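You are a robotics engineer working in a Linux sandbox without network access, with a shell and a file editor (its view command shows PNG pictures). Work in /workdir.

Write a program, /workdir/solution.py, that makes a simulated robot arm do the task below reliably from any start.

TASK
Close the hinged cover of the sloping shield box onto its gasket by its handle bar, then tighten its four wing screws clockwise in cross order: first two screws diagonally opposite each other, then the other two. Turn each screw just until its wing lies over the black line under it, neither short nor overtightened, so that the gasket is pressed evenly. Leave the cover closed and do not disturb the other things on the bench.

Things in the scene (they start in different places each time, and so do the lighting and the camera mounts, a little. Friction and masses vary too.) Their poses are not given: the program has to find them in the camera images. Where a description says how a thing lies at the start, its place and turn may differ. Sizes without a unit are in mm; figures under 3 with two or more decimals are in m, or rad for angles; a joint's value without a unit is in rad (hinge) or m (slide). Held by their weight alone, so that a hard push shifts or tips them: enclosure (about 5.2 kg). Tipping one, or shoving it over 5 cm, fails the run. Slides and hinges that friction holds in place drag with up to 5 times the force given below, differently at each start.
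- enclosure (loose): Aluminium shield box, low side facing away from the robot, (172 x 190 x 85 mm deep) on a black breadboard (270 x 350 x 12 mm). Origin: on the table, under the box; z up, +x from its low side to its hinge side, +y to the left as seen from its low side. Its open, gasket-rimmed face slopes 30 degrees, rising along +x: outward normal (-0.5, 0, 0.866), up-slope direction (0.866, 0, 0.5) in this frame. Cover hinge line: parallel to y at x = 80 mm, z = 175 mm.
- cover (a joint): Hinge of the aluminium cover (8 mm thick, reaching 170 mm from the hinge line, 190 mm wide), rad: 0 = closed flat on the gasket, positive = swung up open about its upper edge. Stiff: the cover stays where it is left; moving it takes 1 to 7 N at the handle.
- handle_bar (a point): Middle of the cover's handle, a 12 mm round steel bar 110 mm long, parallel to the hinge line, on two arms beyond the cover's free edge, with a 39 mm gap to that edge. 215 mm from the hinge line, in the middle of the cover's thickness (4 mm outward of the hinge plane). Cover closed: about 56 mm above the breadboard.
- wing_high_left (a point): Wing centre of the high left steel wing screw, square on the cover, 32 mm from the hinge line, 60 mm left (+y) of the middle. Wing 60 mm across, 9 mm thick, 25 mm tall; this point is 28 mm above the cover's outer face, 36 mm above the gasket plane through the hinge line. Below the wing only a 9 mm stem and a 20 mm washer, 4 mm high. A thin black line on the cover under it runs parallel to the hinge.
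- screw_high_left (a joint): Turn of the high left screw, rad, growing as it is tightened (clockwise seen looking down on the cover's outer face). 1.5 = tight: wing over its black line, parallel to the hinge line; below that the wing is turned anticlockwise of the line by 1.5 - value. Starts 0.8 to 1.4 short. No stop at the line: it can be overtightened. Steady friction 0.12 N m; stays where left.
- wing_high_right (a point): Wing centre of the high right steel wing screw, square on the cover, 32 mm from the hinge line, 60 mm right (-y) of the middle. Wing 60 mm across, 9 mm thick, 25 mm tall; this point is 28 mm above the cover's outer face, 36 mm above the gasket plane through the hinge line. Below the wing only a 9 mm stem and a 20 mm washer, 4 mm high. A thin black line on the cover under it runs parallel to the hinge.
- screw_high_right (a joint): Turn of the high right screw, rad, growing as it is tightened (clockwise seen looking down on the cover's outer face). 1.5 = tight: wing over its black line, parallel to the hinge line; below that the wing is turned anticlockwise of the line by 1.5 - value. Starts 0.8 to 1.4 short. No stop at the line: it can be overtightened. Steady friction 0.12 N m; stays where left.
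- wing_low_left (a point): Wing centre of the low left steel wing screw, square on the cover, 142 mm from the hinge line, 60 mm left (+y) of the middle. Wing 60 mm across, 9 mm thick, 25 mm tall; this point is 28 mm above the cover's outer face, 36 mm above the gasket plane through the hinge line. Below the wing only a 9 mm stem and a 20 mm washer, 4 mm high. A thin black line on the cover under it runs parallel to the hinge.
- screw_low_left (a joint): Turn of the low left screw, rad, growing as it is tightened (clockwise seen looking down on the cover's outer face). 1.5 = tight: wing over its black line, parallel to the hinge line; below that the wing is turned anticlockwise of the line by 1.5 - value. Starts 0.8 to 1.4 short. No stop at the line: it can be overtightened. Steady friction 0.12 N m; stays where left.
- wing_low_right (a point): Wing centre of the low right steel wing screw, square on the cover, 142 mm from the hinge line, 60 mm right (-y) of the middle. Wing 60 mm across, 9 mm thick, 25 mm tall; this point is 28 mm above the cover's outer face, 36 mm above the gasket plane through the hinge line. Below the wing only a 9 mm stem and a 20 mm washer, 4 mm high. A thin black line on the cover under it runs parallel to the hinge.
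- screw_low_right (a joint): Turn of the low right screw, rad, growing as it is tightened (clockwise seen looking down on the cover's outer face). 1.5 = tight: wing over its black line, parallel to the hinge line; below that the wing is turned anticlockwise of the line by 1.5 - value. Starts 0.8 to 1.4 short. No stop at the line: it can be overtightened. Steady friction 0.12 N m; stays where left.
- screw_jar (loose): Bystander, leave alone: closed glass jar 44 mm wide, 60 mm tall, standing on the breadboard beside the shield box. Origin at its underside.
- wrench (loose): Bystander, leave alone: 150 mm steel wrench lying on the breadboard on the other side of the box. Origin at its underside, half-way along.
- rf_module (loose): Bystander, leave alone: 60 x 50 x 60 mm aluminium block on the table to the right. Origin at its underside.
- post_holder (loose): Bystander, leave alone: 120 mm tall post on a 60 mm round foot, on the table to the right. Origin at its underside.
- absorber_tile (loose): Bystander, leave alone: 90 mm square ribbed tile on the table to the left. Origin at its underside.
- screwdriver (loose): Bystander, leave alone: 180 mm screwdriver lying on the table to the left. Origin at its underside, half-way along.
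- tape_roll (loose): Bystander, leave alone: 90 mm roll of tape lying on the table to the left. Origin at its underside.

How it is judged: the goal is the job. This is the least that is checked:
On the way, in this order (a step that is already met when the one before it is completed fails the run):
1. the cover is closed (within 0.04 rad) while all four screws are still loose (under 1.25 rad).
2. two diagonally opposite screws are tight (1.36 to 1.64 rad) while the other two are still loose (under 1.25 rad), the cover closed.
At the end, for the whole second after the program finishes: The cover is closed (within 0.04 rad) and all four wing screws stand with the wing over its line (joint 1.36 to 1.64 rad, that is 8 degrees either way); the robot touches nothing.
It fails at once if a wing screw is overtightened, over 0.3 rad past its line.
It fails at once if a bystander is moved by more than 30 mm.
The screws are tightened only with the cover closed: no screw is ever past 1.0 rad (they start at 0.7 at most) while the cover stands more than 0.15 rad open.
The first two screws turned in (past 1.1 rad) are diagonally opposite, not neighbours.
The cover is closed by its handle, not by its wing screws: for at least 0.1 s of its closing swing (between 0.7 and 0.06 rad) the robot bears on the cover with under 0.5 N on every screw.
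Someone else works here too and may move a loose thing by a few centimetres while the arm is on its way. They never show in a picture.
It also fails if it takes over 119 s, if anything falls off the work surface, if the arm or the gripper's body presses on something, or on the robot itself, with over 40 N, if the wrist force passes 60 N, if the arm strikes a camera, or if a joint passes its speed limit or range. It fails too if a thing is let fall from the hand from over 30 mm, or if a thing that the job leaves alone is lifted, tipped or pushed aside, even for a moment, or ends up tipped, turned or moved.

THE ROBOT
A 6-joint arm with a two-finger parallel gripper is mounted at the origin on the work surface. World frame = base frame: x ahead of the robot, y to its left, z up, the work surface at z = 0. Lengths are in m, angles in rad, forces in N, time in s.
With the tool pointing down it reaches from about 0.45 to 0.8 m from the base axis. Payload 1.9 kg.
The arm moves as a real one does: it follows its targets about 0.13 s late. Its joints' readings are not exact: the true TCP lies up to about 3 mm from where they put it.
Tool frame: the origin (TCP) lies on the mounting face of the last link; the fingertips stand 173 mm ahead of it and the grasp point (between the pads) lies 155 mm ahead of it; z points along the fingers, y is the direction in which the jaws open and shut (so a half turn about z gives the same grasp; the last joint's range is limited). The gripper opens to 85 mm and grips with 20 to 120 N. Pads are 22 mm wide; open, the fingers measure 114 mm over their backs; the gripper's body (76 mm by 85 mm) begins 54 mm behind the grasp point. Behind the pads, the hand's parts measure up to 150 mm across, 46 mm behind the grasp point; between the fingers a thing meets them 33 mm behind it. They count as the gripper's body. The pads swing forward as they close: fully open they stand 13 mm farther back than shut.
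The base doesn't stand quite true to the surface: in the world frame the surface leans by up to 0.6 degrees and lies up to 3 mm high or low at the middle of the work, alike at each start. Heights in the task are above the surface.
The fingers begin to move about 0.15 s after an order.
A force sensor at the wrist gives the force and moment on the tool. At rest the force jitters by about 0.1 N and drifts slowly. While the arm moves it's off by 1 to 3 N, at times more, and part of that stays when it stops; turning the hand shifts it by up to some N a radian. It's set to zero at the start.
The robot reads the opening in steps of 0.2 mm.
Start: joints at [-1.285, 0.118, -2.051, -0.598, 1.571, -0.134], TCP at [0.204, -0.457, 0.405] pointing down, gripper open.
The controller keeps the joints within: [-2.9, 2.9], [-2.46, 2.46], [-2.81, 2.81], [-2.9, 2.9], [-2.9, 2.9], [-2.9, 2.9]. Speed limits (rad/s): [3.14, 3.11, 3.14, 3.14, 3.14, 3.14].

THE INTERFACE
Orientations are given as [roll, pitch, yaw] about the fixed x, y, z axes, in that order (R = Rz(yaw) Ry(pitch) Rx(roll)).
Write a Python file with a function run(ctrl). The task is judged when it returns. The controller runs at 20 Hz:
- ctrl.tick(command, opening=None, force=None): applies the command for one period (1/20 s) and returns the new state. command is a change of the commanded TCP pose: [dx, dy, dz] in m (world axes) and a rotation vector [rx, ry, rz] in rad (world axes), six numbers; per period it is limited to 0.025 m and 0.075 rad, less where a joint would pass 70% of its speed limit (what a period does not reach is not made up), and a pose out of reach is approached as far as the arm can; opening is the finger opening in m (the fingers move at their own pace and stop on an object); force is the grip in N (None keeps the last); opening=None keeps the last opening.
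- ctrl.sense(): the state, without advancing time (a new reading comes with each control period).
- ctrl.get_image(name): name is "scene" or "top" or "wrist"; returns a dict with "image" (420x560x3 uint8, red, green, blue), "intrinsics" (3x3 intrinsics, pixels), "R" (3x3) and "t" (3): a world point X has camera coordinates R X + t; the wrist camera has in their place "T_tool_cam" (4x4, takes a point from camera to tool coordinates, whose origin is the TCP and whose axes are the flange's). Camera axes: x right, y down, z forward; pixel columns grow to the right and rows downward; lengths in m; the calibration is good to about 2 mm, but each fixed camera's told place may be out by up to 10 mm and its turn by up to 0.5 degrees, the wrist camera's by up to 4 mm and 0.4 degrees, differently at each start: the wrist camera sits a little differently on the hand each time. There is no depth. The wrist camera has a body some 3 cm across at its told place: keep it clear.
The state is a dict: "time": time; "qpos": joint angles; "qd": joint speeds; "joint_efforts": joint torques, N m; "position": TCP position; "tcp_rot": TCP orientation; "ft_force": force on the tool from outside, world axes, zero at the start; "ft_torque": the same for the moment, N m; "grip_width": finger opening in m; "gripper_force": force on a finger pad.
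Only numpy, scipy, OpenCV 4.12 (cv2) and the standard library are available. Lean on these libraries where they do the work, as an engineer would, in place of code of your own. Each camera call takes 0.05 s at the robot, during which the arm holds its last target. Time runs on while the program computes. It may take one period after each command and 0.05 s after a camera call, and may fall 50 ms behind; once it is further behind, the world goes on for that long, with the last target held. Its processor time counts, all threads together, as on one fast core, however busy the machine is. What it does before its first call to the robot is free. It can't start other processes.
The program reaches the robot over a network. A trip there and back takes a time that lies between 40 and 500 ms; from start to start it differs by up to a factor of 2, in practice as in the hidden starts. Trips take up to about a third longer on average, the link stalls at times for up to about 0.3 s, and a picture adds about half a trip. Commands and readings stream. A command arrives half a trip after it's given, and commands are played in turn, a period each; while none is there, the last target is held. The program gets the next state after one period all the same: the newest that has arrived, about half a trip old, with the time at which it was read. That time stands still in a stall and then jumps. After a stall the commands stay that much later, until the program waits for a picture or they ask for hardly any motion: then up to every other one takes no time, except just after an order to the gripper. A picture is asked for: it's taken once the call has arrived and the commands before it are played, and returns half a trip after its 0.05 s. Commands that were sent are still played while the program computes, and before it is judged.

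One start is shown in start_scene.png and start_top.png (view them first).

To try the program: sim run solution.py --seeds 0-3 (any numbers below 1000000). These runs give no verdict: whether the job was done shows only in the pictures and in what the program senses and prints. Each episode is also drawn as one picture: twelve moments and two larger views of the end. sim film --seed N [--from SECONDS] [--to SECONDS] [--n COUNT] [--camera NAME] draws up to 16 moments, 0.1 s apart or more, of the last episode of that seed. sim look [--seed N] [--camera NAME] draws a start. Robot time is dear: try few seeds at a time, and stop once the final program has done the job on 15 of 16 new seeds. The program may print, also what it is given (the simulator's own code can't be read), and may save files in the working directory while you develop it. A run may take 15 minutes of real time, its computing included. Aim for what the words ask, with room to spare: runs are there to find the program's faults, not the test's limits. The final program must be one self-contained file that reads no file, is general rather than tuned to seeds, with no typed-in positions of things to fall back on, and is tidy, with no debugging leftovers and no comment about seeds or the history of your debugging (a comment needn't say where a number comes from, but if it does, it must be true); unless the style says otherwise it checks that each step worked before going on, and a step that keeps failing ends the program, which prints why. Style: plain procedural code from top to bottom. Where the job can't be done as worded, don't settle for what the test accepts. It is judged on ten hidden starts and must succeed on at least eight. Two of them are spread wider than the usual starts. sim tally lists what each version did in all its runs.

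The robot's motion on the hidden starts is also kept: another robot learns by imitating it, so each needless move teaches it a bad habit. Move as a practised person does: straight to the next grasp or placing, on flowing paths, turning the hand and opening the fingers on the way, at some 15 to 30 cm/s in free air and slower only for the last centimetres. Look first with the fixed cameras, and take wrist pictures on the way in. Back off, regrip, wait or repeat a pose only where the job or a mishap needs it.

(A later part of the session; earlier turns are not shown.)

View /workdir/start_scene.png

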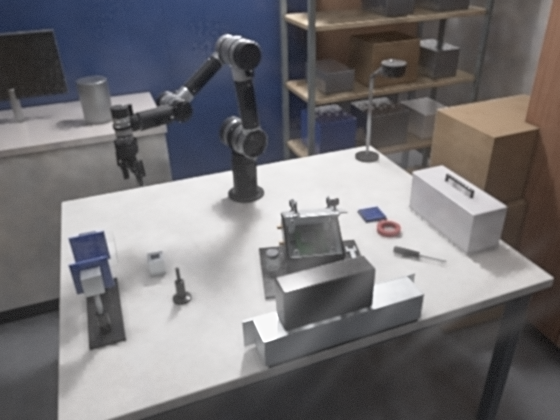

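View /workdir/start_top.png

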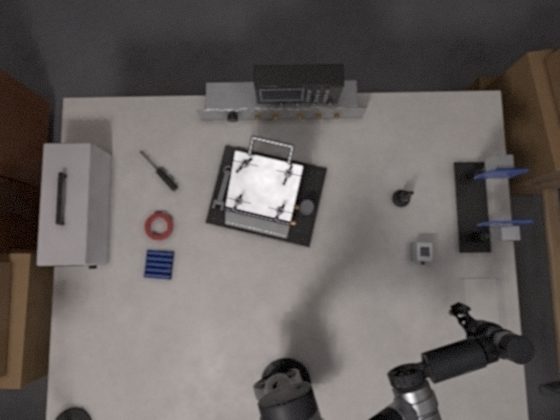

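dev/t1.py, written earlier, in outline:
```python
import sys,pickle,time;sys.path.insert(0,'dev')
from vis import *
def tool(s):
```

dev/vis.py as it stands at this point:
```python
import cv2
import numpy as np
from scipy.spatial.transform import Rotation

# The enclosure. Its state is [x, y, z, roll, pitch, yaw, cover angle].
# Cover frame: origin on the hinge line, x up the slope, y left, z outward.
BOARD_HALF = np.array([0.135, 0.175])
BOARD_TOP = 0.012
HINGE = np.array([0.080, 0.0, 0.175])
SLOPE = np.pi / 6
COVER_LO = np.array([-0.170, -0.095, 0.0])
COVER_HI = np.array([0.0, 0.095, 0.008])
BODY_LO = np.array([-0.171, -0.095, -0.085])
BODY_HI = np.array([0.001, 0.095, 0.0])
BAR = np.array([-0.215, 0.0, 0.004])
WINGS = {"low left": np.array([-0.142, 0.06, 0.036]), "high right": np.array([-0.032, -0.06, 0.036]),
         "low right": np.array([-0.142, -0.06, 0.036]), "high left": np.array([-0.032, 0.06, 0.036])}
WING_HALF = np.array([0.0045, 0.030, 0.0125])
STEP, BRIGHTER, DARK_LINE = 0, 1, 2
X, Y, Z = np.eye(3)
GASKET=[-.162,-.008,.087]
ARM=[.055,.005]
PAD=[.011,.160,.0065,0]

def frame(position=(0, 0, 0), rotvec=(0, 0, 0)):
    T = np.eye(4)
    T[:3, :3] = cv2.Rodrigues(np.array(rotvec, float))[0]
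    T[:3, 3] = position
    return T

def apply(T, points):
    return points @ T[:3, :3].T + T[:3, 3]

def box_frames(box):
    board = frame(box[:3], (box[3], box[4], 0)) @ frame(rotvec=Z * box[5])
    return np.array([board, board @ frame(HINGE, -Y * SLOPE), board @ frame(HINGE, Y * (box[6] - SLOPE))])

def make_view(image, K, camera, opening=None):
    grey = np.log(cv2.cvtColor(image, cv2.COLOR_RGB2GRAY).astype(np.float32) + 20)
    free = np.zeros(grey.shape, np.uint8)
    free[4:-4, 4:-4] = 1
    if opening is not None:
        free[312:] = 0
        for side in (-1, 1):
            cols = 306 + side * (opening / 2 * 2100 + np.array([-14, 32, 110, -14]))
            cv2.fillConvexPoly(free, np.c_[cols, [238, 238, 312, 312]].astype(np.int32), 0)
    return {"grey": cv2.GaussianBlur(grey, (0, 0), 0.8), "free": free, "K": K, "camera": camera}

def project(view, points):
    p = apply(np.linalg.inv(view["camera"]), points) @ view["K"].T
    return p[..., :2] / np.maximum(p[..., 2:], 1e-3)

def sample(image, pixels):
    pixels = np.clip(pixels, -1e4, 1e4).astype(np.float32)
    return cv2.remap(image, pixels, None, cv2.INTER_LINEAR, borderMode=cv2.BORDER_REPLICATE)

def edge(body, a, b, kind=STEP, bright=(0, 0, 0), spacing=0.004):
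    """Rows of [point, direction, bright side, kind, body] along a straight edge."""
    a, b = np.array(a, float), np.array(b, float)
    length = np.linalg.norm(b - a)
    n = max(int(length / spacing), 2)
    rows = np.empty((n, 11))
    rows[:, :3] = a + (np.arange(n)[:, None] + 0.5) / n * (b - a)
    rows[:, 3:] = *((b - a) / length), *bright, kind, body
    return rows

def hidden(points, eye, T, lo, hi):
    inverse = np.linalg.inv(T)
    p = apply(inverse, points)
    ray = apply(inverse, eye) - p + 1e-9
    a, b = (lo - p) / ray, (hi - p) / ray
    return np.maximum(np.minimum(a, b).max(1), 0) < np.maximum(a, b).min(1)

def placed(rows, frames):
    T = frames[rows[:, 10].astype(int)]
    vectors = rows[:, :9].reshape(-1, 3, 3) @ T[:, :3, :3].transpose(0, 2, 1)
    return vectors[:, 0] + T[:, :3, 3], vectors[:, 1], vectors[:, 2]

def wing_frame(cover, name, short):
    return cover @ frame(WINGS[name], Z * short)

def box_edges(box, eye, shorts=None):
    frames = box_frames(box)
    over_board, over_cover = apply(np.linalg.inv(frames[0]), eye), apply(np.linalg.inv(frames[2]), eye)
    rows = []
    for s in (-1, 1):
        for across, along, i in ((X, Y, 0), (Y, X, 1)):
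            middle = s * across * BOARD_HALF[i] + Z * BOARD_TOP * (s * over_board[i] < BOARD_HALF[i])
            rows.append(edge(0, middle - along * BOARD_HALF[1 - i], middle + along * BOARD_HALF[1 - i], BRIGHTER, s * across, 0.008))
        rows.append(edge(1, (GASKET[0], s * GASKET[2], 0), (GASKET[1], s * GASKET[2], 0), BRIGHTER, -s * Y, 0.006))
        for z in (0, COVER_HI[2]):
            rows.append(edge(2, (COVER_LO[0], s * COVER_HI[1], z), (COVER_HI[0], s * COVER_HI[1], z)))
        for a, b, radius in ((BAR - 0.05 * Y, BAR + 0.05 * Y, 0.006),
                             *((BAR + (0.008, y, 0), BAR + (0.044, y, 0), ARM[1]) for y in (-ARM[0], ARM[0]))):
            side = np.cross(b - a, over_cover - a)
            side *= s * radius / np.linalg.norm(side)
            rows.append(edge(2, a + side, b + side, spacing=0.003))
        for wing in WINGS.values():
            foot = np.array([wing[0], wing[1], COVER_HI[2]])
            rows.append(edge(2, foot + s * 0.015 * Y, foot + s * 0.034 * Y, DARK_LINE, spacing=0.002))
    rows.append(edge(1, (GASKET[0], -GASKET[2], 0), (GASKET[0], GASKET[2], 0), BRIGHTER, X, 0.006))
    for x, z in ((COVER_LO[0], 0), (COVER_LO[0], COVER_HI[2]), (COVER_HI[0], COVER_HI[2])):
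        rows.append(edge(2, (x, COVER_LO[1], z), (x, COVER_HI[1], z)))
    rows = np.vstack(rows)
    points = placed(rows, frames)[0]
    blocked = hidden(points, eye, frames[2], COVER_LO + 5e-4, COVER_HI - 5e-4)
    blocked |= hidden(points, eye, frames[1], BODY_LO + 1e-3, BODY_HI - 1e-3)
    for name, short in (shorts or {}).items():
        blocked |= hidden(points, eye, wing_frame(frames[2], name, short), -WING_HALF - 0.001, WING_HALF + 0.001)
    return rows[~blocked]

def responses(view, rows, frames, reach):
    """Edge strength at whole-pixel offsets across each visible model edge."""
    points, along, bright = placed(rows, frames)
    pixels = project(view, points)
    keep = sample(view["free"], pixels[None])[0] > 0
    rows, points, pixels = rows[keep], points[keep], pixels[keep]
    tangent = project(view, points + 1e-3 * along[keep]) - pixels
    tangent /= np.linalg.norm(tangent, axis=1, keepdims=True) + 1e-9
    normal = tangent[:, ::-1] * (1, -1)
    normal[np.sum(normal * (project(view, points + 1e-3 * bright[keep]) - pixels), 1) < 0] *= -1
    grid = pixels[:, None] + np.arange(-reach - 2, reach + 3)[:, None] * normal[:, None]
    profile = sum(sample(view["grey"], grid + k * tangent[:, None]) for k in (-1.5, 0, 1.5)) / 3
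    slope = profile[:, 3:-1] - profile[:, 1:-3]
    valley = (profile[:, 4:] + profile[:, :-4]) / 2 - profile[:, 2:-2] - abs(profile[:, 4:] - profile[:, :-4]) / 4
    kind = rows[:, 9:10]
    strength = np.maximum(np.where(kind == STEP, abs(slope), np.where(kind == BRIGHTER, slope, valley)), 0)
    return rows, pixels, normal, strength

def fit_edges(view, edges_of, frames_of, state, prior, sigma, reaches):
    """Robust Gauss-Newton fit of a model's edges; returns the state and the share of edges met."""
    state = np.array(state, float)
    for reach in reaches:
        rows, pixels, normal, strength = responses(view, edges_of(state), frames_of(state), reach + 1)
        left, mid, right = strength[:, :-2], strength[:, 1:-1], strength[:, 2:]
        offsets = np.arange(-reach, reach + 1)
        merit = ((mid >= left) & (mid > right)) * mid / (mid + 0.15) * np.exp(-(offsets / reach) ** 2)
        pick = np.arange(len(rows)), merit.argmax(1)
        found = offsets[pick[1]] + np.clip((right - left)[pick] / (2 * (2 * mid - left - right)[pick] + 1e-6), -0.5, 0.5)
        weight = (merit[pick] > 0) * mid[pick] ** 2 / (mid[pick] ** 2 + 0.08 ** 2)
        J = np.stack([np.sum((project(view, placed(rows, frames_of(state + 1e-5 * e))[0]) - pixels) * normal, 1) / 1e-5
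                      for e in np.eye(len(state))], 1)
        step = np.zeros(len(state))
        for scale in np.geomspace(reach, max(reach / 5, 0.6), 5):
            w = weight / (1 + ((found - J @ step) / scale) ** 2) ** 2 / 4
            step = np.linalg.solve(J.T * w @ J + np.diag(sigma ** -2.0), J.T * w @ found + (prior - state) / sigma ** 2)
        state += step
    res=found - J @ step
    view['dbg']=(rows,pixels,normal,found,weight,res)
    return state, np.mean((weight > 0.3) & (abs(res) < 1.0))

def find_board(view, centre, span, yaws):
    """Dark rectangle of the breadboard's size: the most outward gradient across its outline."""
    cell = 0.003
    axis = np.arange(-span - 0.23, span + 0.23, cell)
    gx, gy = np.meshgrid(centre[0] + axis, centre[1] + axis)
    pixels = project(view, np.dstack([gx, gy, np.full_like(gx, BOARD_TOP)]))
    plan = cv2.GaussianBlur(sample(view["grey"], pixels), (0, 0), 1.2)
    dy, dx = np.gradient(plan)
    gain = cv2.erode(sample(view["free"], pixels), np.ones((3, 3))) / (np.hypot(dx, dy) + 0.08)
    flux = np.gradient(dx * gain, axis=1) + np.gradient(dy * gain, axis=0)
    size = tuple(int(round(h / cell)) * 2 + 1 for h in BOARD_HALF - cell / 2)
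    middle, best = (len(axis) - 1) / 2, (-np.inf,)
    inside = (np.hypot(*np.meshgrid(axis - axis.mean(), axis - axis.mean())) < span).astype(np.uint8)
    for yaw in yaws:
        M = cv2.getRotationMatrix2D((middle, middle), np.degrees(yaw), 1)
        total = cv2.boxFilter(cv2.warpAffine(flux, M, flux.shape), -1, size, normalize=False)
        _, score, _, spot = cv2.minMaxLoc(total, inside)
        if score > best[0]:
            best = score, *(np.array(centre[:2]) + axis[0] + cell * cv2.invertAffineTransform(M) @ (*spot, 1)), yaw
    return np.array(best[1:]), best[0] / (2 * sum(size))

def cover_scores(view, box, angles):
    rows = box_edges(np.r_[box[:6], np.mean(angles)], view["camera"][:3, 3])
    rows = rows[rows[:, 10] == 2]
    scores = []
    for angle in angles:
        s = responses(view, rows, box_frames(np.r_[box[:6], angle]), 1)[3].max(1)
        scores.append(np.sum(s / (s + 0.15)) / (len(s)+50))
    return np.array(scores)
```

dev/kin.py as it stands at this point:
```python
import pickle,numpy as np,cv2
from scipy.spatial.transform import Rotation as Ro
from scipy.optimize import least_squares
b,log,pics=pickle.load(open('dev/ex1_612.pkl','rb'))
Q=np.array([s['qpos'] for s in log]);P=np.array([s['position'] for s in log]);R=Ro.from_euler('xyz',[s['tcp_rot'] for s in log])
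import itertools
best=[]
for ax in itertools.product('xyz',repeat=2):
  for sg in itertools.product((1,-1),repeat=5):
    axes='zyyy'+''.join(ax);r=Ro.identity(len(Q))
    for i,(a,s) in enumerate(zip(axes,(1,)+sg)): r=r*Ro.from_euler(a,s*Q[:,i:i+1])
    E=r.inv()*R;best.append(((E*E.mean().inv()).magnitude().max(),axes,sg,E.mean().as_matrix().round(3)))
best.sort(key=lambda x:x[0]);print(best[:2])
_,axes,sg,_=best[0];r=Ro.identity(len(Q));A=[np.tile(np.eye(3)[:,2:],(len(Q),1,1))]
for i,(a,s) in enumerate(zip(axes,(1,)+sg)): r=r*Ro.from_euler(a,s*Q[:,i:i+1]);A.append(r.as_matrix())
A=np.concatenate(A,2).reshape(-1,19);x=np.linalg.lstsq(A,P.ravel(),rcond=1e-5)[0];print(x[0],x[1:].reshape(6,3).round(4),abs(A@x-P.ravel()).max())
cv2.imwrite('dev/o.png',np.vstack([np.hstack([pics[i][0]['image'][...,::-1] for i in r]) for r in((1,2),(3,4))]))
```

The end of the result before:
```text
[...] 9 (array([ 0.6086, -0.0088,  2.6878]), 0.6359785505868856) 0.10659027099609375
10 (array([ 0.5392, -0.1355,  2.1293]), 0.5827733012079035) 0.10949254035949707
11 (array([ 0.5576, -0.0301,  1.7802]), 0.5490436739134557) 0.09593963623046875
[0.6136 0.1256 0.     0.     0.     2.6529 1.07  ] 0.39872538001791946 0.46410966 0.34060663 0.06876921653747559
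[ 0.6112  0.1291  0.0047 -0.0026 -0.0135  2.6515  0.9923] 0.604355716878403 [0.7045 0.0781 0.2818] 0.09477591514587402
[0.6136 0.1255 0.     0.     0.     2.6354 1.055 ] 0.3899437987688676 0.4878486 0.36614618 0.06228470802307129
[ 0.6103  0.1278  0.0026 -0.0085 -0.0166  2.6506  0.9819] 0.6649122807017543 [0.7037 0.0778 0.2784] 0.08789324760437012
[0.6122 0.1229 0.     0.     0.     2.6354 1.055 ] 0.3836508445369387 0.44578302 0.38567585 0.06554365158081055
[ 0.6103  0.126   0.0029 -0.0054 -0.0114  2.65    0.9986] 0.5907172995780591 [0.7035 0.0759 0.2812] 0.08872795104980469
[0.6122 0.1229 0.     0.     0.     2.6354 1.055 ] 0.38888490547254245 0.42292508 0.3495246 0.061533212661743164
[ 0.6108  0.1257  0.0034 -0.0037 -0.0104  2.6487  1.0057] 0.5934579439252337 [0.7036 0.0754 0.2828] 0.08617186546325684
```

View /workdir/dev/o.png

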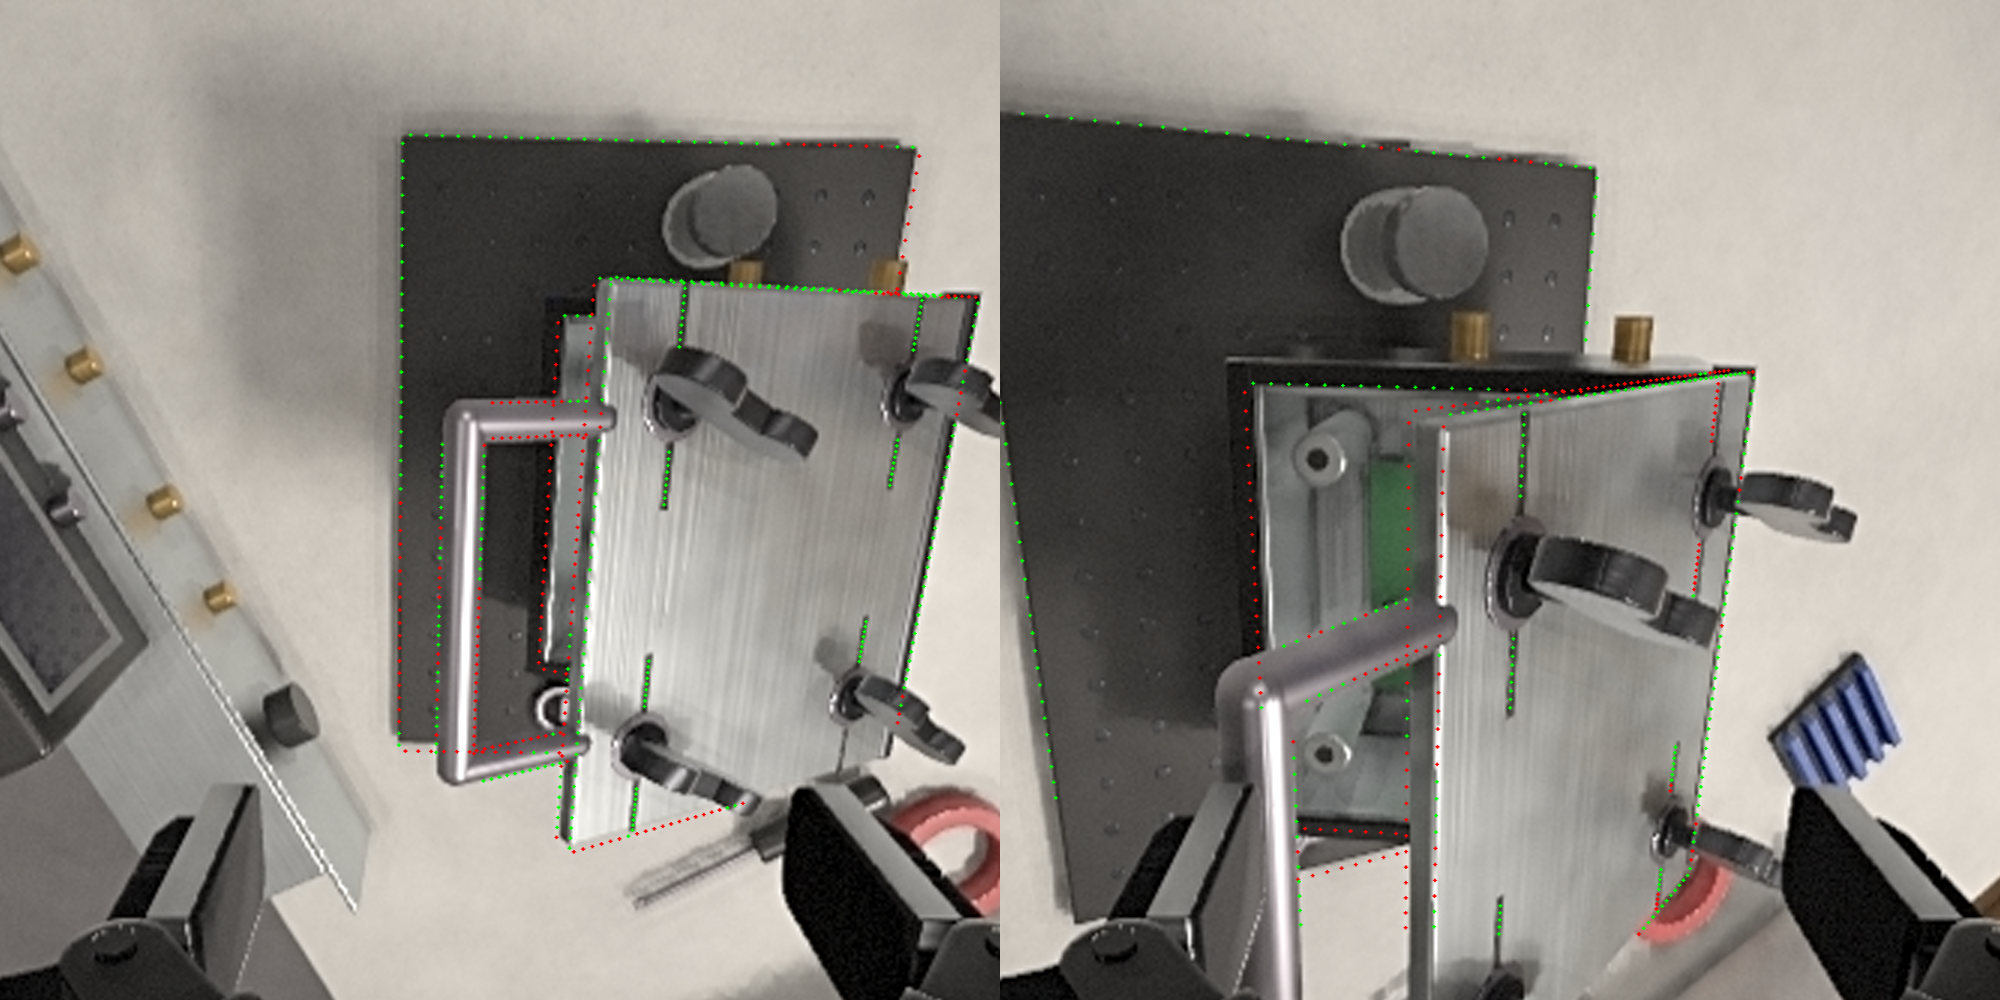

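```bash
cd /workdir; python3 - <<'E'
s=open('dev/vis.py').read()
s=s.replace("grey = np.log(cv2.cvtColor(image, cv2.COLOR_RGB2GRAY).astype(np.float32) + 20)","grey = cv2.cvtColor(image, cv2.COLOR_RGB2GRAY).astype(np.float32) + 20")
s=s.replace("for k in (-1.5, 0, 1.5)) / 3\n","for k in (-1.5, 0, 1.5))\n    profile /= profile.mean(1, keepdims=True)\n")
s=s.replace('cv2.GaussianBlur(sample(view["grey"], pixels)','cv2.GaussianBlur(np.log(sample(view["grey"], pixels))')
s=s.replace("(0, 0), 0.8)","(0, 0), 0.6)")
open('dev/vis.py','w').write(s)
E
cat > dev/t2.py <<'E'
import sys,pickle,time;sys.path.insert(0,'dev')
from t1 import *
np.set_printoptions(precision=4,suppress=True,linewidth=170)
b,log,pics=pickle.load(open('dev/ex1_612.pkl','rb'));im=pics[0][0];K=im['intrinsics'];T=im['T_tool_cam']
def pads(w=.011,tip=.160,th=.0065,g=.0427):
    r=[]
    for s in(-1,1):
        r+=[edge(0,(w,s*(g+.001),tip),(w,s*(g+th-.001),tip),BRIGHTER,Z,.0004),
            edge(0,(-w+.004,s*g,tip),(w-.002,s*g,tip),BRIGHTER,Z,.001),
            edge(0,(-w,s*g,tip-.025),(-w,s*g,tip-.004),BRIGHTER,-s*Y,.001),
            edge(0,(w,s*(g+th),tip-.008),(w,s*(g+th),tip-.001),BRIGHTER,s*Y,.001)]
    return np.vstack(r)
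out=[];S=[]
for i in range(5,14):
    img=cv2.imread(f'pics/look_{i}.png')[...,::-1].copy();v=make_view(img,K,T)
    st,q=fit_edges(v,lambda s:pads(),lambda s:frame(s)[None],np.zeros(3),np.zeros(3),np.full(3,.004),(14,10,6,3,2,2))
    print(st*1000,q);S.append(st);o=show(img,v,6)
    if i<9: out.append(np.hstack([o[1500:2100,1000:1450],o[1500:2100,2300:2750]]))
print(np.mean(S,0)*1000)
cv2.imwrite('dev/o.png',np.vstack([np.hstack(out[:2]),np.hstack(out[2:])]))
E
python3 dev/t2.py
```

View /workdir/dev/o.png

```text
[-0.0857  1.2973 -5.1103] 0.7407407407407407
[ 0.4634 -2.7439 -4.9016] 0.7037037037037037
[-0.9814  0.3315 -0.5236] 0.7685185185185185
[ 2.2538  0.0695 -5.7465] 0.6851851851851852
[ 2.6436  0.071  -1.1314] 0.6759259259259259
[4.6366 0.744  0.9472] 0.7685185185185185
[ 2.1322  1.1251 -3.4317] 0.7592592592592593
[ 2.1214 -1.1918 -1.7096] 0.7592592592592593
[ 1.0291 -1.6112 -1.8019] 0.7685185185185185
[ 1.5792 -0.2121 -2.6011]
```

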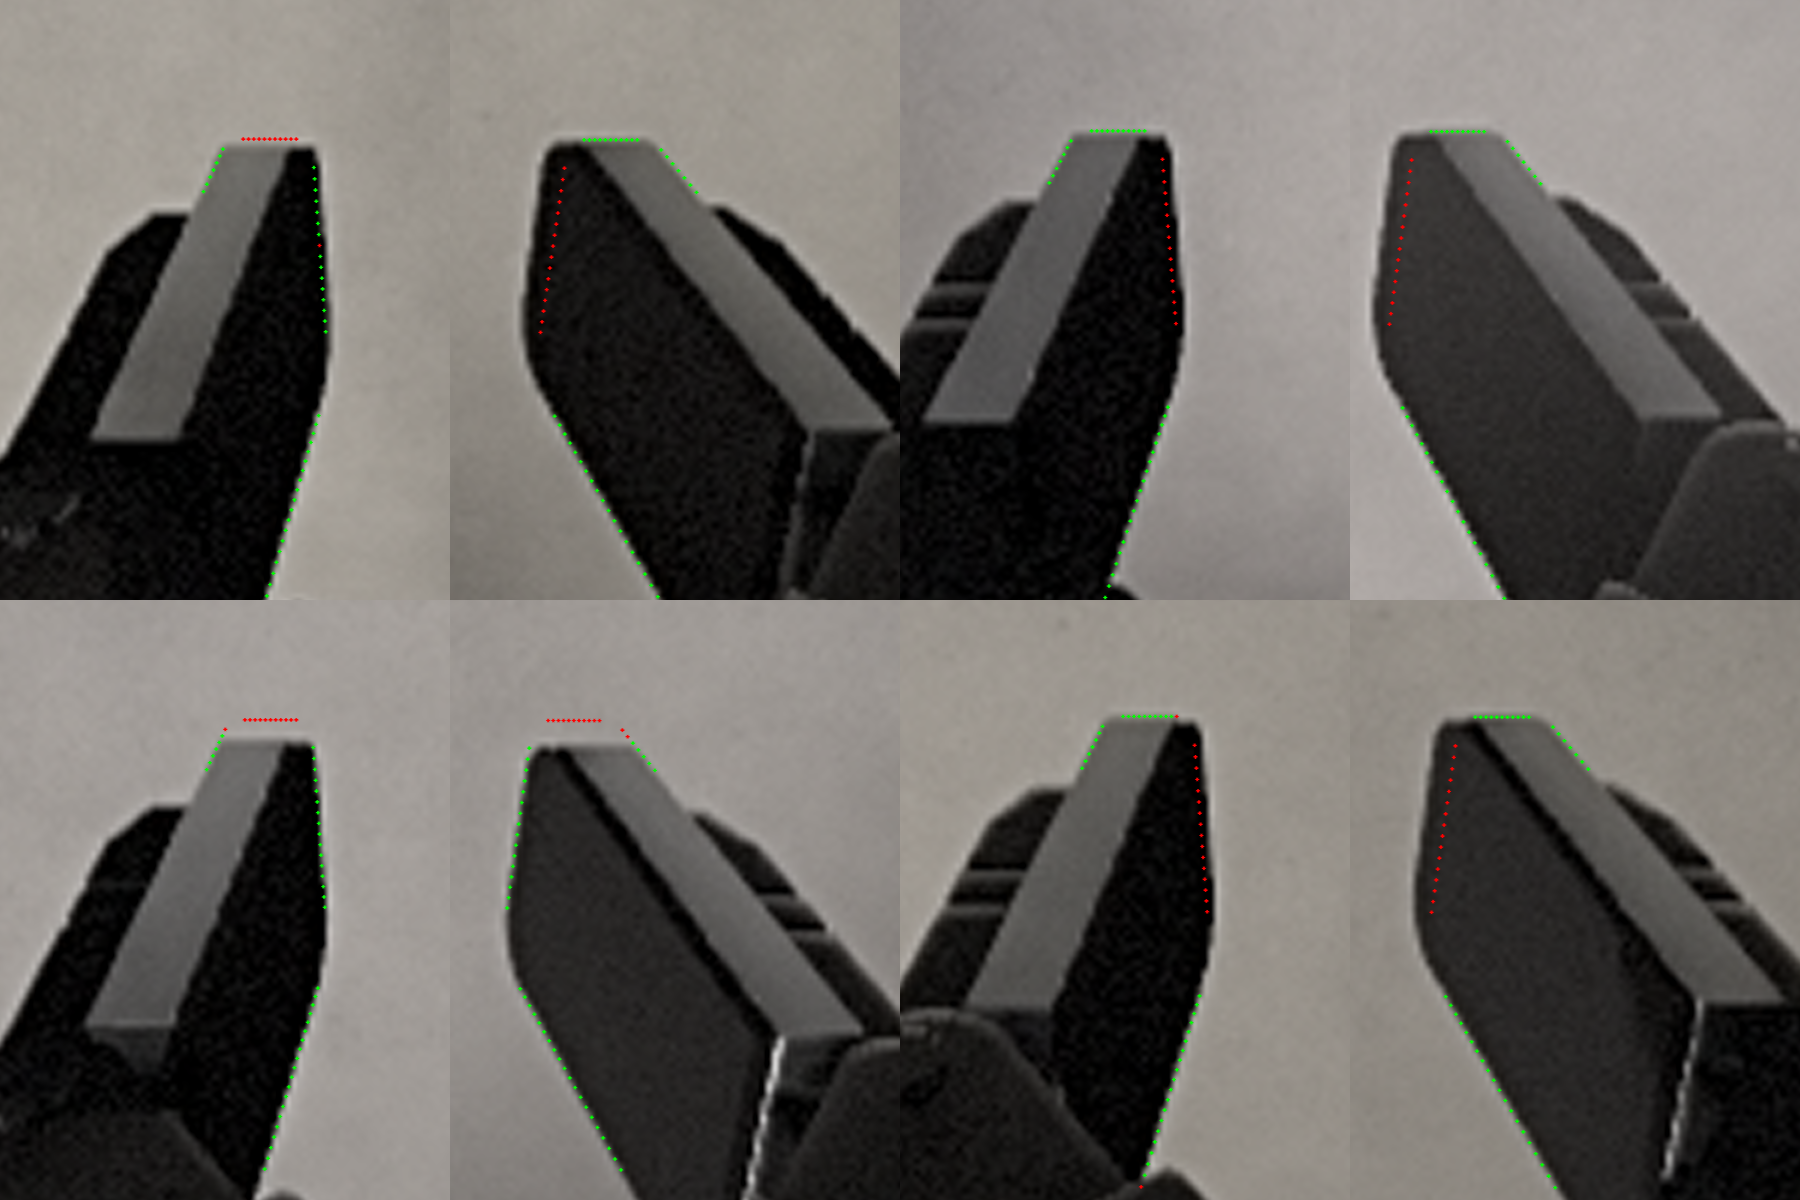

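```bash
cd /workdir; cat > dev/joint.py <<'E'
import sys,pickle,time;sys.path.insert(0,'dev')
from t1 import *
from scipy.optimize import least_squares
def matches(v,rows,frames,reach):
    r=np.c_[rows,np.arange(len(rows))]
    r,pix,nor,st=responses(v,r,frames,reach+1)
    left, mid, right = st[:, :-2], st[:, 1:-1], st[:, 2:]
    off=np.arange(-reach,reach+1);merit=((mid>=left)&(mid>right))*mid/(mid+.15)*np.exp(-(off/reach)**2*.5)
    pk=np.arange(len(r)),merit.argmax(1)
    f=off[pk[1]]+np.clip((right-left)[pk]/(2*(2*mid-left-right)[pk]+1e-6),-.5,.5);ok=(merit[pk]>0)&(mid[pk]>.06)
    return r[ok,11].astype(int),(pix+f[:,None]*nor)[ok],nor[ok]
E
cat > dev/t3.py <<'E'
import sys;sys.path.insert(0,'dev')
from joint import *
import vis
np.set_printoptions(precision=4,suppress=True,linewidth=170)
b,log,pics=pickle.load(open('dev/ex1_612.pkl','rb'));im=pics[0][0];K=im['intrinsics'];T=im['T_tool_cam']
def seg(a,b,br,n): return edge(0,a,b,BRIGHTER,br,np.linalg.norm(np.subtract(b,a))/(n+.5))
def pads(d):
    w,wf,tip,go,g,g2=d;r=[]
    for s in(-1,1):
        r+=[seg((w,s*(g+.001),tip),(w,s*(go-.001),tip),Z,14),
            seg((-.007,s*g,tip),(.009,s*g,tip),Z,20),
            seg((-wf,s*g2,tip-.025),(-wf,s*g,tip-.005),-s*Y,20),
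            seg((w,s*go,tip-.008),(w,s*go,tip-.001),s*Y,8)]
    return np.vstack(r)
imgs=[cv2.imread(f'pics/look_{i}.png')[...,::-1].copy() for i in range(5,14)];V=[make_view(i,K,T) for i in imgs]
d=np.array([.011,.011,.160,.0492,.0415,.0415]);d0=d.copy()
S=np.array([fit_edges(v,lambda s:pads(d),lambda s:frame(s)[None],np.zeros(3),np.zeros(3),np.full(3,.004),(14,10,6,5))[0] for v in V])
for reach in(6,5,3,2):
    M=[matches(v,pads(d),frame(s)[None],reach) for v,s in zip(V,S)]
    def f(x):
        P=pads(x[:6])[:,:3];S=x[6:].reshape(-1,3)
        return np.concatenate([np.sum((project(v,P[i]+s)-p)*n,1) for v,s,(i,p,n) in zip(V,S,M)]+[(x[:6]-d0)/[1e-5,2e-4,1e-5,1e-3,1e-3,1e-3],S.ravel()/.002])
    r=least_squares(f,np.r_[d,S.ravel()],loss='soft_l1',x_scale=1e-3);d=r.x[:6];S=r.x[6:].reshape(-1,3);print(d*1000,np.median(abs(r.fun)))
print(S*1000,S.mean(0)*1000);out=[]
for v,img in zip(V,imgs):
    st,q=fit_edges(v,lambda s:pads(d),lambda s:frame(s)[None],np.zeros(3),np.zeros(3),np.full(3,.004),(14,10,6,3,2,2));print(st*1000,q)
    o=show(img,v,6);out.append(np.hstack([o[1500:2100,1000:1450],o[1500:2100,2300:2750]]))
cv2.imwrite('dev/o.png',np.vstack([np.hstack(out[:2]),np.hstack(out[2:4])]))
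E
sed -i 's/rows\[:, :9\].reshape/rows[:, :9].reshape/' dev/vis.py; python3 dev/t3.py
```

View /workdir/dev/o.png

```text
[ 10.9994   8.92   159.9999  50.7998  42.9302  43.0386] 0.22242998376689876
[ 10.9994   8.9229 159.9999  50.8126  42.9212  42.9909] 0.20130089939354504
[ 10.9994   8.9262 159.9999  50.813   42.92    42.9885] 0.19768233979410643
[ 10.9994   8.9271 159.9999  50.814   42.9201  42.9881] 0.19704327444858932
[[-2.586   1.2587 -1.4085]
 [-2.0272 -2.7331 -0.7769]
 [-3.5546  0.4548  0.1394]
 [-0.1821  0.0896 -1.7375]
 [ 0.1918  0.0693  3.0719]
 [ 2.1896  0.8636  1.6541]
 [-0.4657  1.2373 -2.9826]
 [-0.475  -1.098  -1.2145]
 [-1.475  -1.5162 -1.1435]] [-0.9316 -0.1527 -0.4887]
[-2.4855  1.2371 -1.386 ] 0.967741935483871
[-2.0544 -2.7431 -0.724 ] 1.0
[-3.536   0.4299  0.1111] 1.0
[-0.1731  0.0604 -1.7043] 1.0
[0.2095 0.0472 2.9935] 1.0
[2.1807 0.8251 1.6324] 1.0
[-0.4882  1.2214 -2.8932] 1.0
[-0.4652 -1.108  -1.1591] 1.0
[-1.4889 -1.5194 -1.1512] 1.0
```

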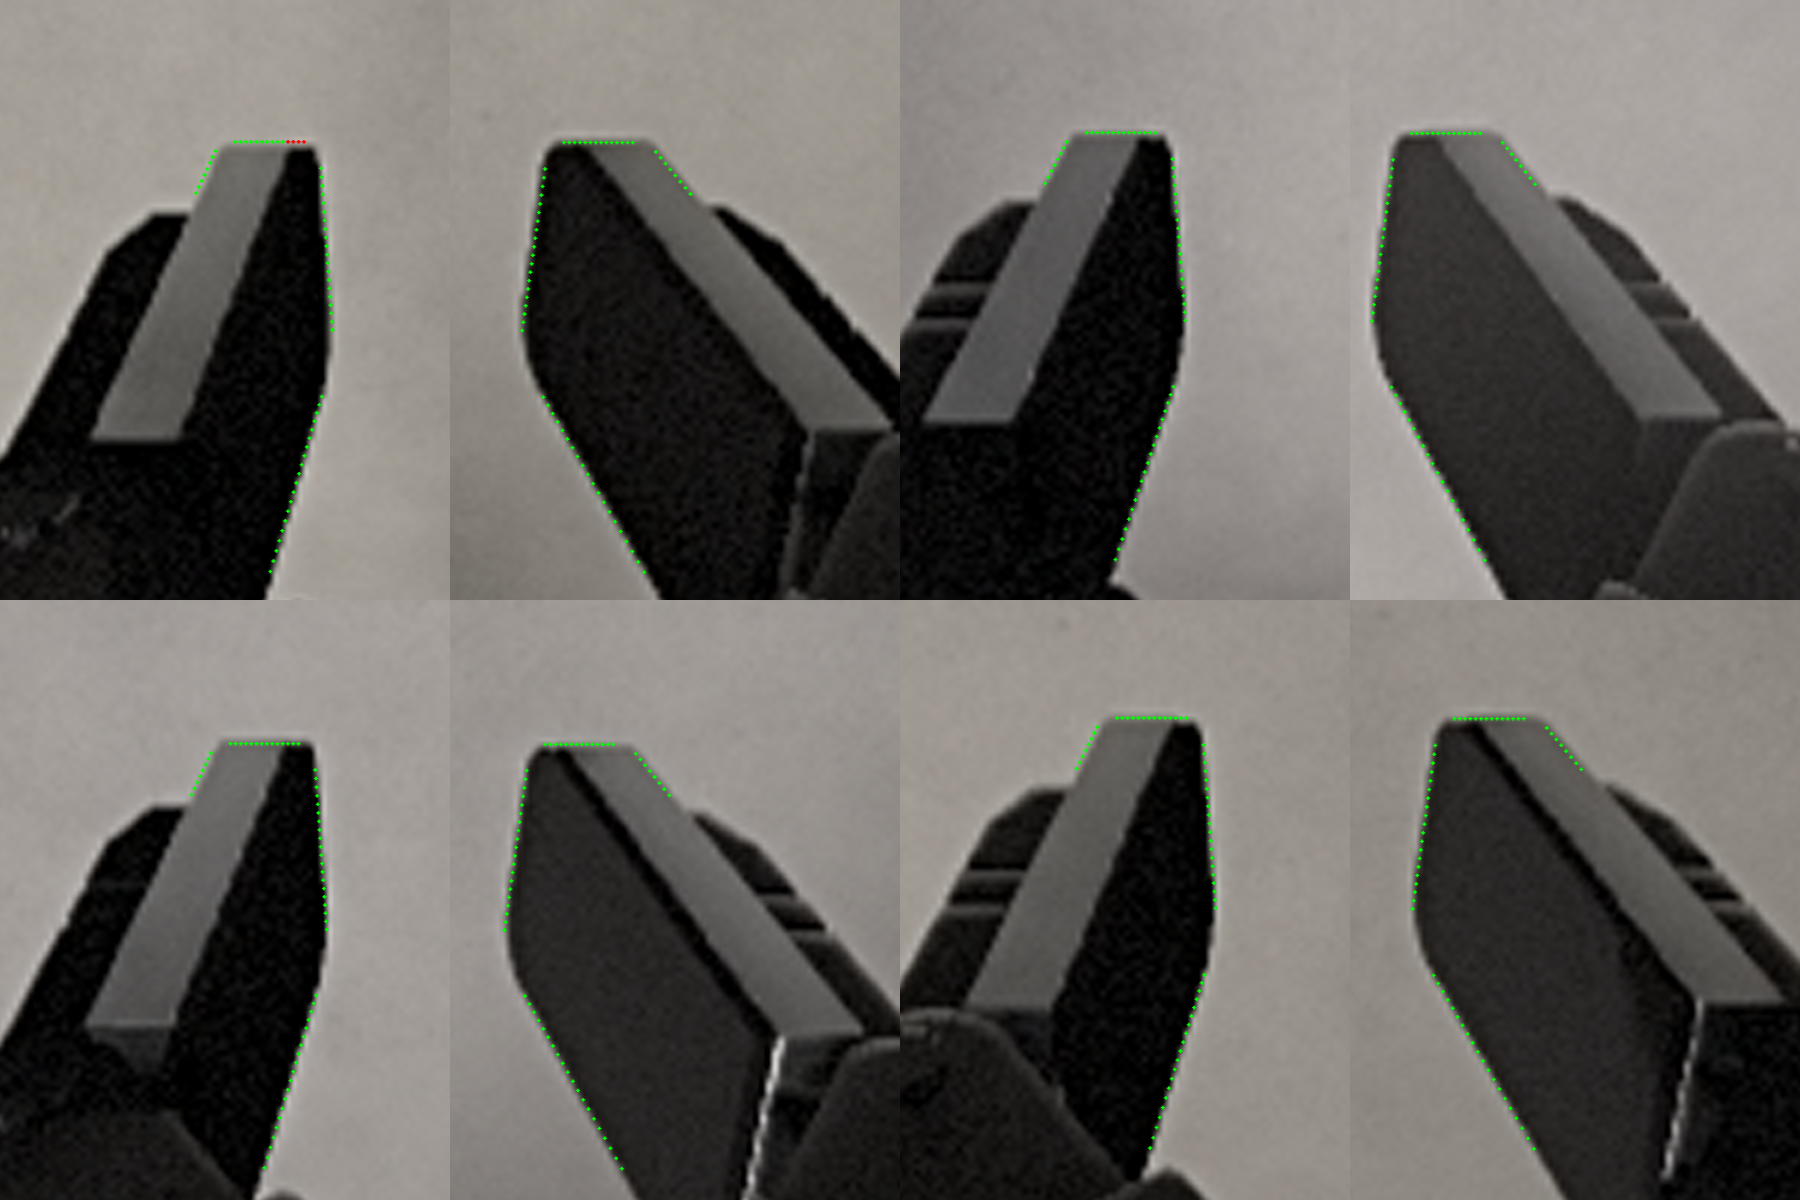

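```bash
cd /workdir; sed -i 's/^GASKET=.*/GASKET=[-.158,-.008,.087]/; s/^ARM=.*/ARM=[.055,.006]/' dev/vis.py
cat > dev/rec.py <<'E'


_run = run
def run(ctrl):
    import pickle
    class Rec:
        def __init__(s): s.log=[]; s.pics=[]
        def tick(s,c,opening=None,force=None):
            r=ctrl.tick(c,opening=opening,force=force); s.log.append((np.array(c),opening,r)); return r
        def sense(s): return ctrl.sense()
        def get_image(s,n):
            im=ctrl.get_image(n); s.pics.append((n,im,ctrl.sense(),len(s.log))); return im
    r=Rec()
    try: _run(r)
    finally:
        top=[p for p in r.pics if p[0]=='top'][0][1]
        k='%08d'%(abs(top['t'][0])*1e9); print('KEY',k)
        pickle.dump((r.log,r.pics),open('/workdir/dev/k_%s.pkl'%k,'wb'))
E
cat > dev/go.sh <<'E'
#!/bin/bash
cd /workdir; cat $1 dev/rec.py > dev/_try.py; sim run dev/_try.py --seeds $2 > dev/log.txt; cat dev/log.txt
python3 - <<'P'
import re,os
for blk in re.split(r'(?m)^(?=seed \d+:)',open('/workdir/dev/log.txt').read()):
    m=re.match(r'seed (\d+):.*?KEY (\d+)',blk,re.S)
    if m: os.rename(f'/workdir/dev/k_{m[2]}.pkl',f'/workdir/dev/r{m[1]}.pkl')
P
E
chmod +x dev/go.sh
cat > dev/mot.py <<'E'

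GRASP = frame(Z * 0.155)
def pad_edges():
    rows = []
    for s in (-1, 1):
        inner, outer, tip = s * 0.0429, s * 0.0508, 0.160
        rows += [edge(0, (0.011, inner + s * 0.001, tip), (0.011, outer - s * 0.001, tip), BRIGHTER, Z, 0.0004),
                 edge(0, (-0.007, inner, tip), (0.009, inner, tip), BRIGHTER, Z, 0.0008),
                 edge(0, (-0.0089, inner, tip - 0.025), (-0.0089, inner, tip - 0.005), BRIGHTER, -s * Y, 0.001),
                 edge(0, (0.011, outer, tip - 0.008), (0.011, outer, tip - 0.001), BRIGHTER, s * Y, 0.001)]
    return np.vstack(rows)

def sensed_tool(state):
    return frame(state["position"], Rotation.from_euler("xyz", state["tcp_rot"]).as_rotvec())

def turn_between(A, B):
    return Rotation.from_matrix(B[:3, :3] @ A[:3, :3].T).as_rotvec()

def stretch(pose):
    wrist = apply(pose, -Z * (0.155 + 0.0502))
    heading = np.arctan2(wrist[1], wrist[0]) - np.arcsin(0.0668 / np.hypot(*wrist[:2]))
    across = np.array([-np.sin(heading), np.cos(heading), 0])
    link = np.cross(pose[:3, 2], across)
    return np.linalg.norm(wrist - 0.2138 * link / np.linalg.norm(link) - 0.0668 * across - 0.2636 * Z)

def reachable(pose, limit=0.632):
    pose = pose.copy()
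    axis = np.cross(pose[:3, 3], Z) / np.hypot(*pose[:2, 3])
    for _ in range(200):
        if stretch(pose) <= limit:
            break
        pose[:3, :3] = frame(rotvec=0.004 * axis)[:3, :3] @ pose[:3, :3]
    return pose

def curve(A, B, leave=(0, 0, 0), arrive=(0, 0, 0)):
    a, b, turn = A[:3, 3], B[:3, 3], turn_between(A, B)
    path = []
    for u in np.linspace(0, 1, 61):
        pose = frame(rotvec=u * u * (3 - 2 * u) * turn) @ A
        pose[:3, 3] = (1 - u) ** 3 * a + 3 * u * (1 - u) * ((1 - u) * (a + leave) + u * (b + arrive)) + u ** 3 * b
        path.append(pose)
    return path

def command(ctrl, hand, pose):
    old, new = hand["pose"] @ np.linalg.inv(GRASP), pose @ np.linalg.inv(GRASP)
    hand["pose"] = pose
    return ctrl.tick(np.r_[new[:3, 3] - old[:3, 3], turn_between(old, new)], opening=hand["opening"], force=hand["grip"])

def timed(path, speed, spin=1.1, ease=0.45):
    path = np.array(path)
    turns = Rotation.from_matrix(path[:, :3, :3])
    cost = np.hypot(np.linalg.norm(np.diff(path[:, :3, 3], axis=0), axis=1) / speed, (turns[1:] * turns[:-1].inv()).magnitude() / spin)
    clock = np.r_[0, np.cumsum(cost + 1e-6)]
    pace = np.convolve(np.ones(int(np.ceil(clock[-1] * 20))), np.hanning(int(ease * 20) + 2)[1:-1])
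    times = np.minimum(np.cumsum(pace) / pace.sum() * clock[-1], clock[-1])
    poses = np.tile(np.eye(4), (len(times), 1, 1))
    poses[:, :3, :3] = Slerp(clock, turns)(times).as_matrix()
    poses[:, :3, 3] = np.c_[[np.interp(times, clock, path[:, i, 3]) for i in range(3)]].T
    return poses

def move(ctrl, hand, path, speed, **k):
    for pose in timed(path, speed, **k):
        s=command(ctrl, hand, pose)
    return s

def wait(ctrl, hand, n):
    for _ in range(n): s=command(ctrl, hand, hand["pose"])
    return s

def wrist_view(ctrl, hand):
    wait(ctrl, hand, 3)
    im = ctrl.get_image("wrist"); s = ctrl.sense()
    print('  settle', ((sensed_tool(s) @ GRASP - hand["pose"])[:3,3]*1000).round(1), s['qpos'].round(2), s['time'])
    hand["pose"] = sensed_tool(s) @ GRASP
    return make_view(im["image"], im["intrinsics"], sensed_tool(s) @ hand["camera"], s["grip_width"])
from scipy.spatial.transform import Slerp
E
cat > dev/ex2.py <<'E'

def facing(T, side):
    return T @ np.array([[0, side, 0, 0], [side, 0, 0, 0], [0, 0, -1, 0], [0, 0, 0, 1.]])
def bar_pose(box, angle, tilt, side):
    fr = box_frames(np.r_[box[:6], angle]); P = facing(fr[0] @ frame(rotvec=-Y * tilt), side); P[:3, 3] = apply(fr[2], BAR); return P
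def run(ctrl):
    np.set_printoptions(precision=4,suppress=True,linewidth=170)
    d=ctrl.get_image('top');T=np.eye(4);T[:3,:3]=d['R'];T[:3,3]=d['t']
    p,sc=find_board(make_view(d['image'],d['intrinsics'],np.linalg.inv(T)),(.58,0),.38,np.radians(np.arange(60,240,2)))
    im=ctrl.get_image('wrist');v=make_view(im['image'],im['intrinsics'],im['T_tool_cam'])
    st,q=fit_edges(v,lambda s:pad_edges(),lambda s:frame(s)[None],np.zeros(3),np.zeros(3),np.full(3,.004),(14,10,6,3,2,2));print(p,st,q)
    hand={"pose":sensed_tool(ctrl.sense())@GRASP,"opening":.04,"grip":20,"camera":frame(-st)@im['T_tool_cam']}
    box=np.array([p[0],p[1],0,0,0,p[2],1.1])
    side=1 if np.arctan2(p[1],p[0])-(p[2]-np.pi)<.7 else -1
    H=bar_pose(box,1.1,0,side);H[2,3]=.43;H=reachable(H)
    move(ctrl,hand,curve(hand['pose'],H,(.12,.05,.1),(0,-.1,0)),.3)
    v=wrist_view(ctrl,hand)
    p,sc=find_board(v,p[:2],.08,p[2]+np.radians(np.arange(-20,21,1)))
    box=np.array([p[0],p[1],0,0,0,p[2],1.]);A=np.arange(.5,1.7,.015);S=cover_scores(v,box,A);box[6]=A[S.argmax()]
    sig=np.array([.02,.02,.004,.01,.01,.1,.2])
    def fit(v,box):
        b,q=fit_edges(v,lambda b:box_edges(b,v['camera'][:3,3]),box_frames,box,box,sig,(8,6,4,3,2,2));print(b,q,apply(box_frames(b)[2],BAR));return b
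    box=fit(v,box)
    move(ctrl,hand,curve(hand['pose'],bar_pose(box,box[6],0,side)@frame(-Z*.05)),.2)
    box=fit(wrist_view(ctrl,hand),box)
    move(ctrl,hand,curve(hand['pose'],bar_pose(box,box[6],0,side)@frame(-Z*.004)),.1)
    hand['opening']=0;s=wait(ctrl,hand,25);print(s['grip_width'],s['ft_force'])
    path=[bar_pose(box,a,.38*(1-a/box[6]),side)@frame(-Z*.004) for a in np.linspace(box[6],0,60)]
    move(ctrl,hand,path,.08);s=wait(ctrl,hand,12);print(s['grip_width'],s['ft_force'])
    n=box_frames(box)[1][:3,2]
    for i in range(4):
        command(ctrl,hand,frame(-n*.001)@hand['pose']);s=wait(ctrl,hand,12);print(i,s['ft_force']@n,s['ft_force'])
        if s['ft_force']@n>20: break
    hand['opening']=.03;wait(ctrl,hand,12);box[6]=0
    for k,name in enumerate(WINGS):
      for short in ((1.1,) if k<3 else (1.1,0)):
        H=reachable(facing(wing_frame(box_frames(box)[2],name,short),side)@frame(-Z*.05))
        move(ctrl,hand,curve(hand['pose'],H,n*(.1 if k==0 else 0),n*(.03 if k==0 else 0)),.2)
        box=fit(wrist_view(ctrl,hand),box)
E
cat dev/vis.py dev/mot.py dev/ex2.py > dev/p2.py; dev/go.sh dev/p2.py 0-1
```

```text
seed 0: ran (26.96 s, 0.13 s of it while the program computed)
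  peaks (forces smoothed over 0.04 s; joint_speed as a share of its limit): {'wrist_N': 18.22, 'joint_speed': 0.34}
  printed:
    [0.5363 0.057  2.1642] [-0.0024  0.0012 -0.0015] 0.9666666666666667
      settle [-0.2 -0.7  1.1] [-0.16  0.24 -1.24  0.09  1.57 -0.75] 4.5
    [ 0.5345  0.0598  0.0036 -0.0062  0.0028  2.1569  1.269 ] 0.6449438202247191 [ 0.577  -0.0009  0.3276]
      settle [ 0.7  0.8 -0.4] [-0.11  0.2  -1.47 -0.1   1.57 -0.7 ] 5.8583
    [ 0.5348  0.0588  0.0076 -0.0157 -0.0028  2.1562  1.2491] 0.7982646420824295 [ 0.5771 -0.0013  0.3294]
    0.010863000000000001 [-4.284  -4.2081  2.1654]
    0.010863000000000001 [ 2.4624 -4.8884  1.6713]
    0 4.43186257510198 [ 2.8021 -5.2448  1.7756]
    1 4.324180318534304 [ 2.5341 -5.1628  1.7742]
    2 4.165366684848002 [ 2.7588 -5.3243  1.4473]
    3 4.257013114911642 [ 2.9542 -5.4368  1.439 ]
      settle [ 0.   0.9 -0.3] [-0.32  0.42 -1.64 -0.07  1.87 -2.07] 17.95
    [ 0.5316  0.0581  0.004  -0.0289 -0.0023  2.1545  0.0075] 0.6642335766423357 [ 0.5915 -0.0307  0.0791]
      settle [-0.4 -1.   0.1] [-0.07  0.44 -1.48 -0.03  1.95 -1.81] 19.8
    [ 0.5322  0.0539  0.0034 -0.0273 -0.0025  2.1544 -0.0132] 0.7874015748031497 [ 0.5909 -0.0333  0.0745]
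      settle [0.  0.6 0.1] [-0.19  0.66 -1.29  0.01  1.92 -1.94] 21.4417
    [ 0.5337  0.0537  0.0037 -0.0253 -0.0012  2.1532 -0.0116] 0.6272401433691757 [ 0.5924 -0.0338  0.0748]
      settle [ 0.7 -0.6 -0.6] [-0.22  0.2  -1.78 -0.02  1.91 -1.96] 23.3917
    [ 0.532   0.0537  0.0023 -0.0277  0.0034  2.1587 -0.0388] 0.5502958579881657 [ 0.5899 -0.031   0.0682]
      settle [-1.2 -0.   0.5] [-0.22  0.21 -1.76  0.01  1.92 -0.88] 25.5417
    [ 0.5315  0.0521 -0.0006 -0.0297  0.0018  2.1493 -0.0359] 0.6714975845410628 [ 0.5887 -0.0333  0.0661]
    KEY 05196555
seed 1: ran (23.62 s, 0.16 s of it while the program computed)
  peaks (forces smoothed over 0.04 s; joint_speed as a share of its limit): {'wrist_N': 53.85, 'joint_speed': 0.35}
  printed:
    [0.6052 0.0302 3.0718] [-0.002  -0.0027 -0.0008] 1.0
      settle [-0.6 -0.6  1.9] [-0.06  0.62 -0.66  0.29  1.57  1.58] 4.325
    [ 0.5748  0.02   -0.002   0.0076 -0.0003  3.0504  0.5866] 0.48096192384769537 [0.7085 0.0063 0.1905]
      settle [3.2 4.6 4.7] [-0.08  0.66 -1.25 -0.35  1.58  1.58] 6.3333
    [0.5788 0.0173 0.0004 0.0083 0.0055 3.0468 0.6773] 0.4892086330935252 [0.7113 0.0031 0.2114]
    0.011016 [13.9592  0.0936  3.7827]
    0.011016 [-24.0717   4.4977  46.7905]
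    0 27.984283532833796 [-24.0664   4.4653  46.7323]
      settle [-1.8 -6.2 -6.2] [-0.18  0.94 -0.68  0.48  1.53  0.4 ] 14.8917
    [ 0.5827  0.0114  0.0004  0.0021 -0.005   3.0183  0.0387] 0.7418397626112759 [ 0.6936 -0.0025  0.0793]
      settle [ 0.  -0.9  0.5] [-0.01  0.57 -1.16  0.32  1.62  0.57] 16.7333
    [ 0.5804  0.0116  0.0022 -0.0049 -0.0027  3.0125 -0.0193] 0.6830357142857143 [ 0.6855 -0.0017  0.0699]
      settle [-0.3  3.6  1.3] [-0.02  1.01 -0.53  0.57  1.62  0.57] 18.3167
    [ 0.5793  0.0106  0.0016 -0.0051  0.0028  3.0157  0.0071] 0.5662983425414365 [ 0.6876 -0.0028  0.0737]
      settle [ 0.1 -2.4 -1.8] [-0.19  0.57 -1.16  0.36  1.53  0.42] 20.2083
    [ 0.5804  0.0108  0.0009 -0.003   0.0025  3.0205  0.0102] 0.6698412698412698 [ 0.689  -0.0022  0.0735]
      settle [-0.4 -2.1  0.8] [-0.19  0.56 -1.17  0.36  1.53  1.51] 22.2
    [ 0.5839  0.0089  0.007  -0.0052 -0.0055  3.0136 -0.0247] 0.663003663003663 [ 0.6883 -0.0043  0.0739]
    KEY 31125948
seed 0 drawn, picture: /workdir/pics/film_17_0.png
seed 1 drawn, picture: /workdir/pics/film_17_1.png
2 run
```

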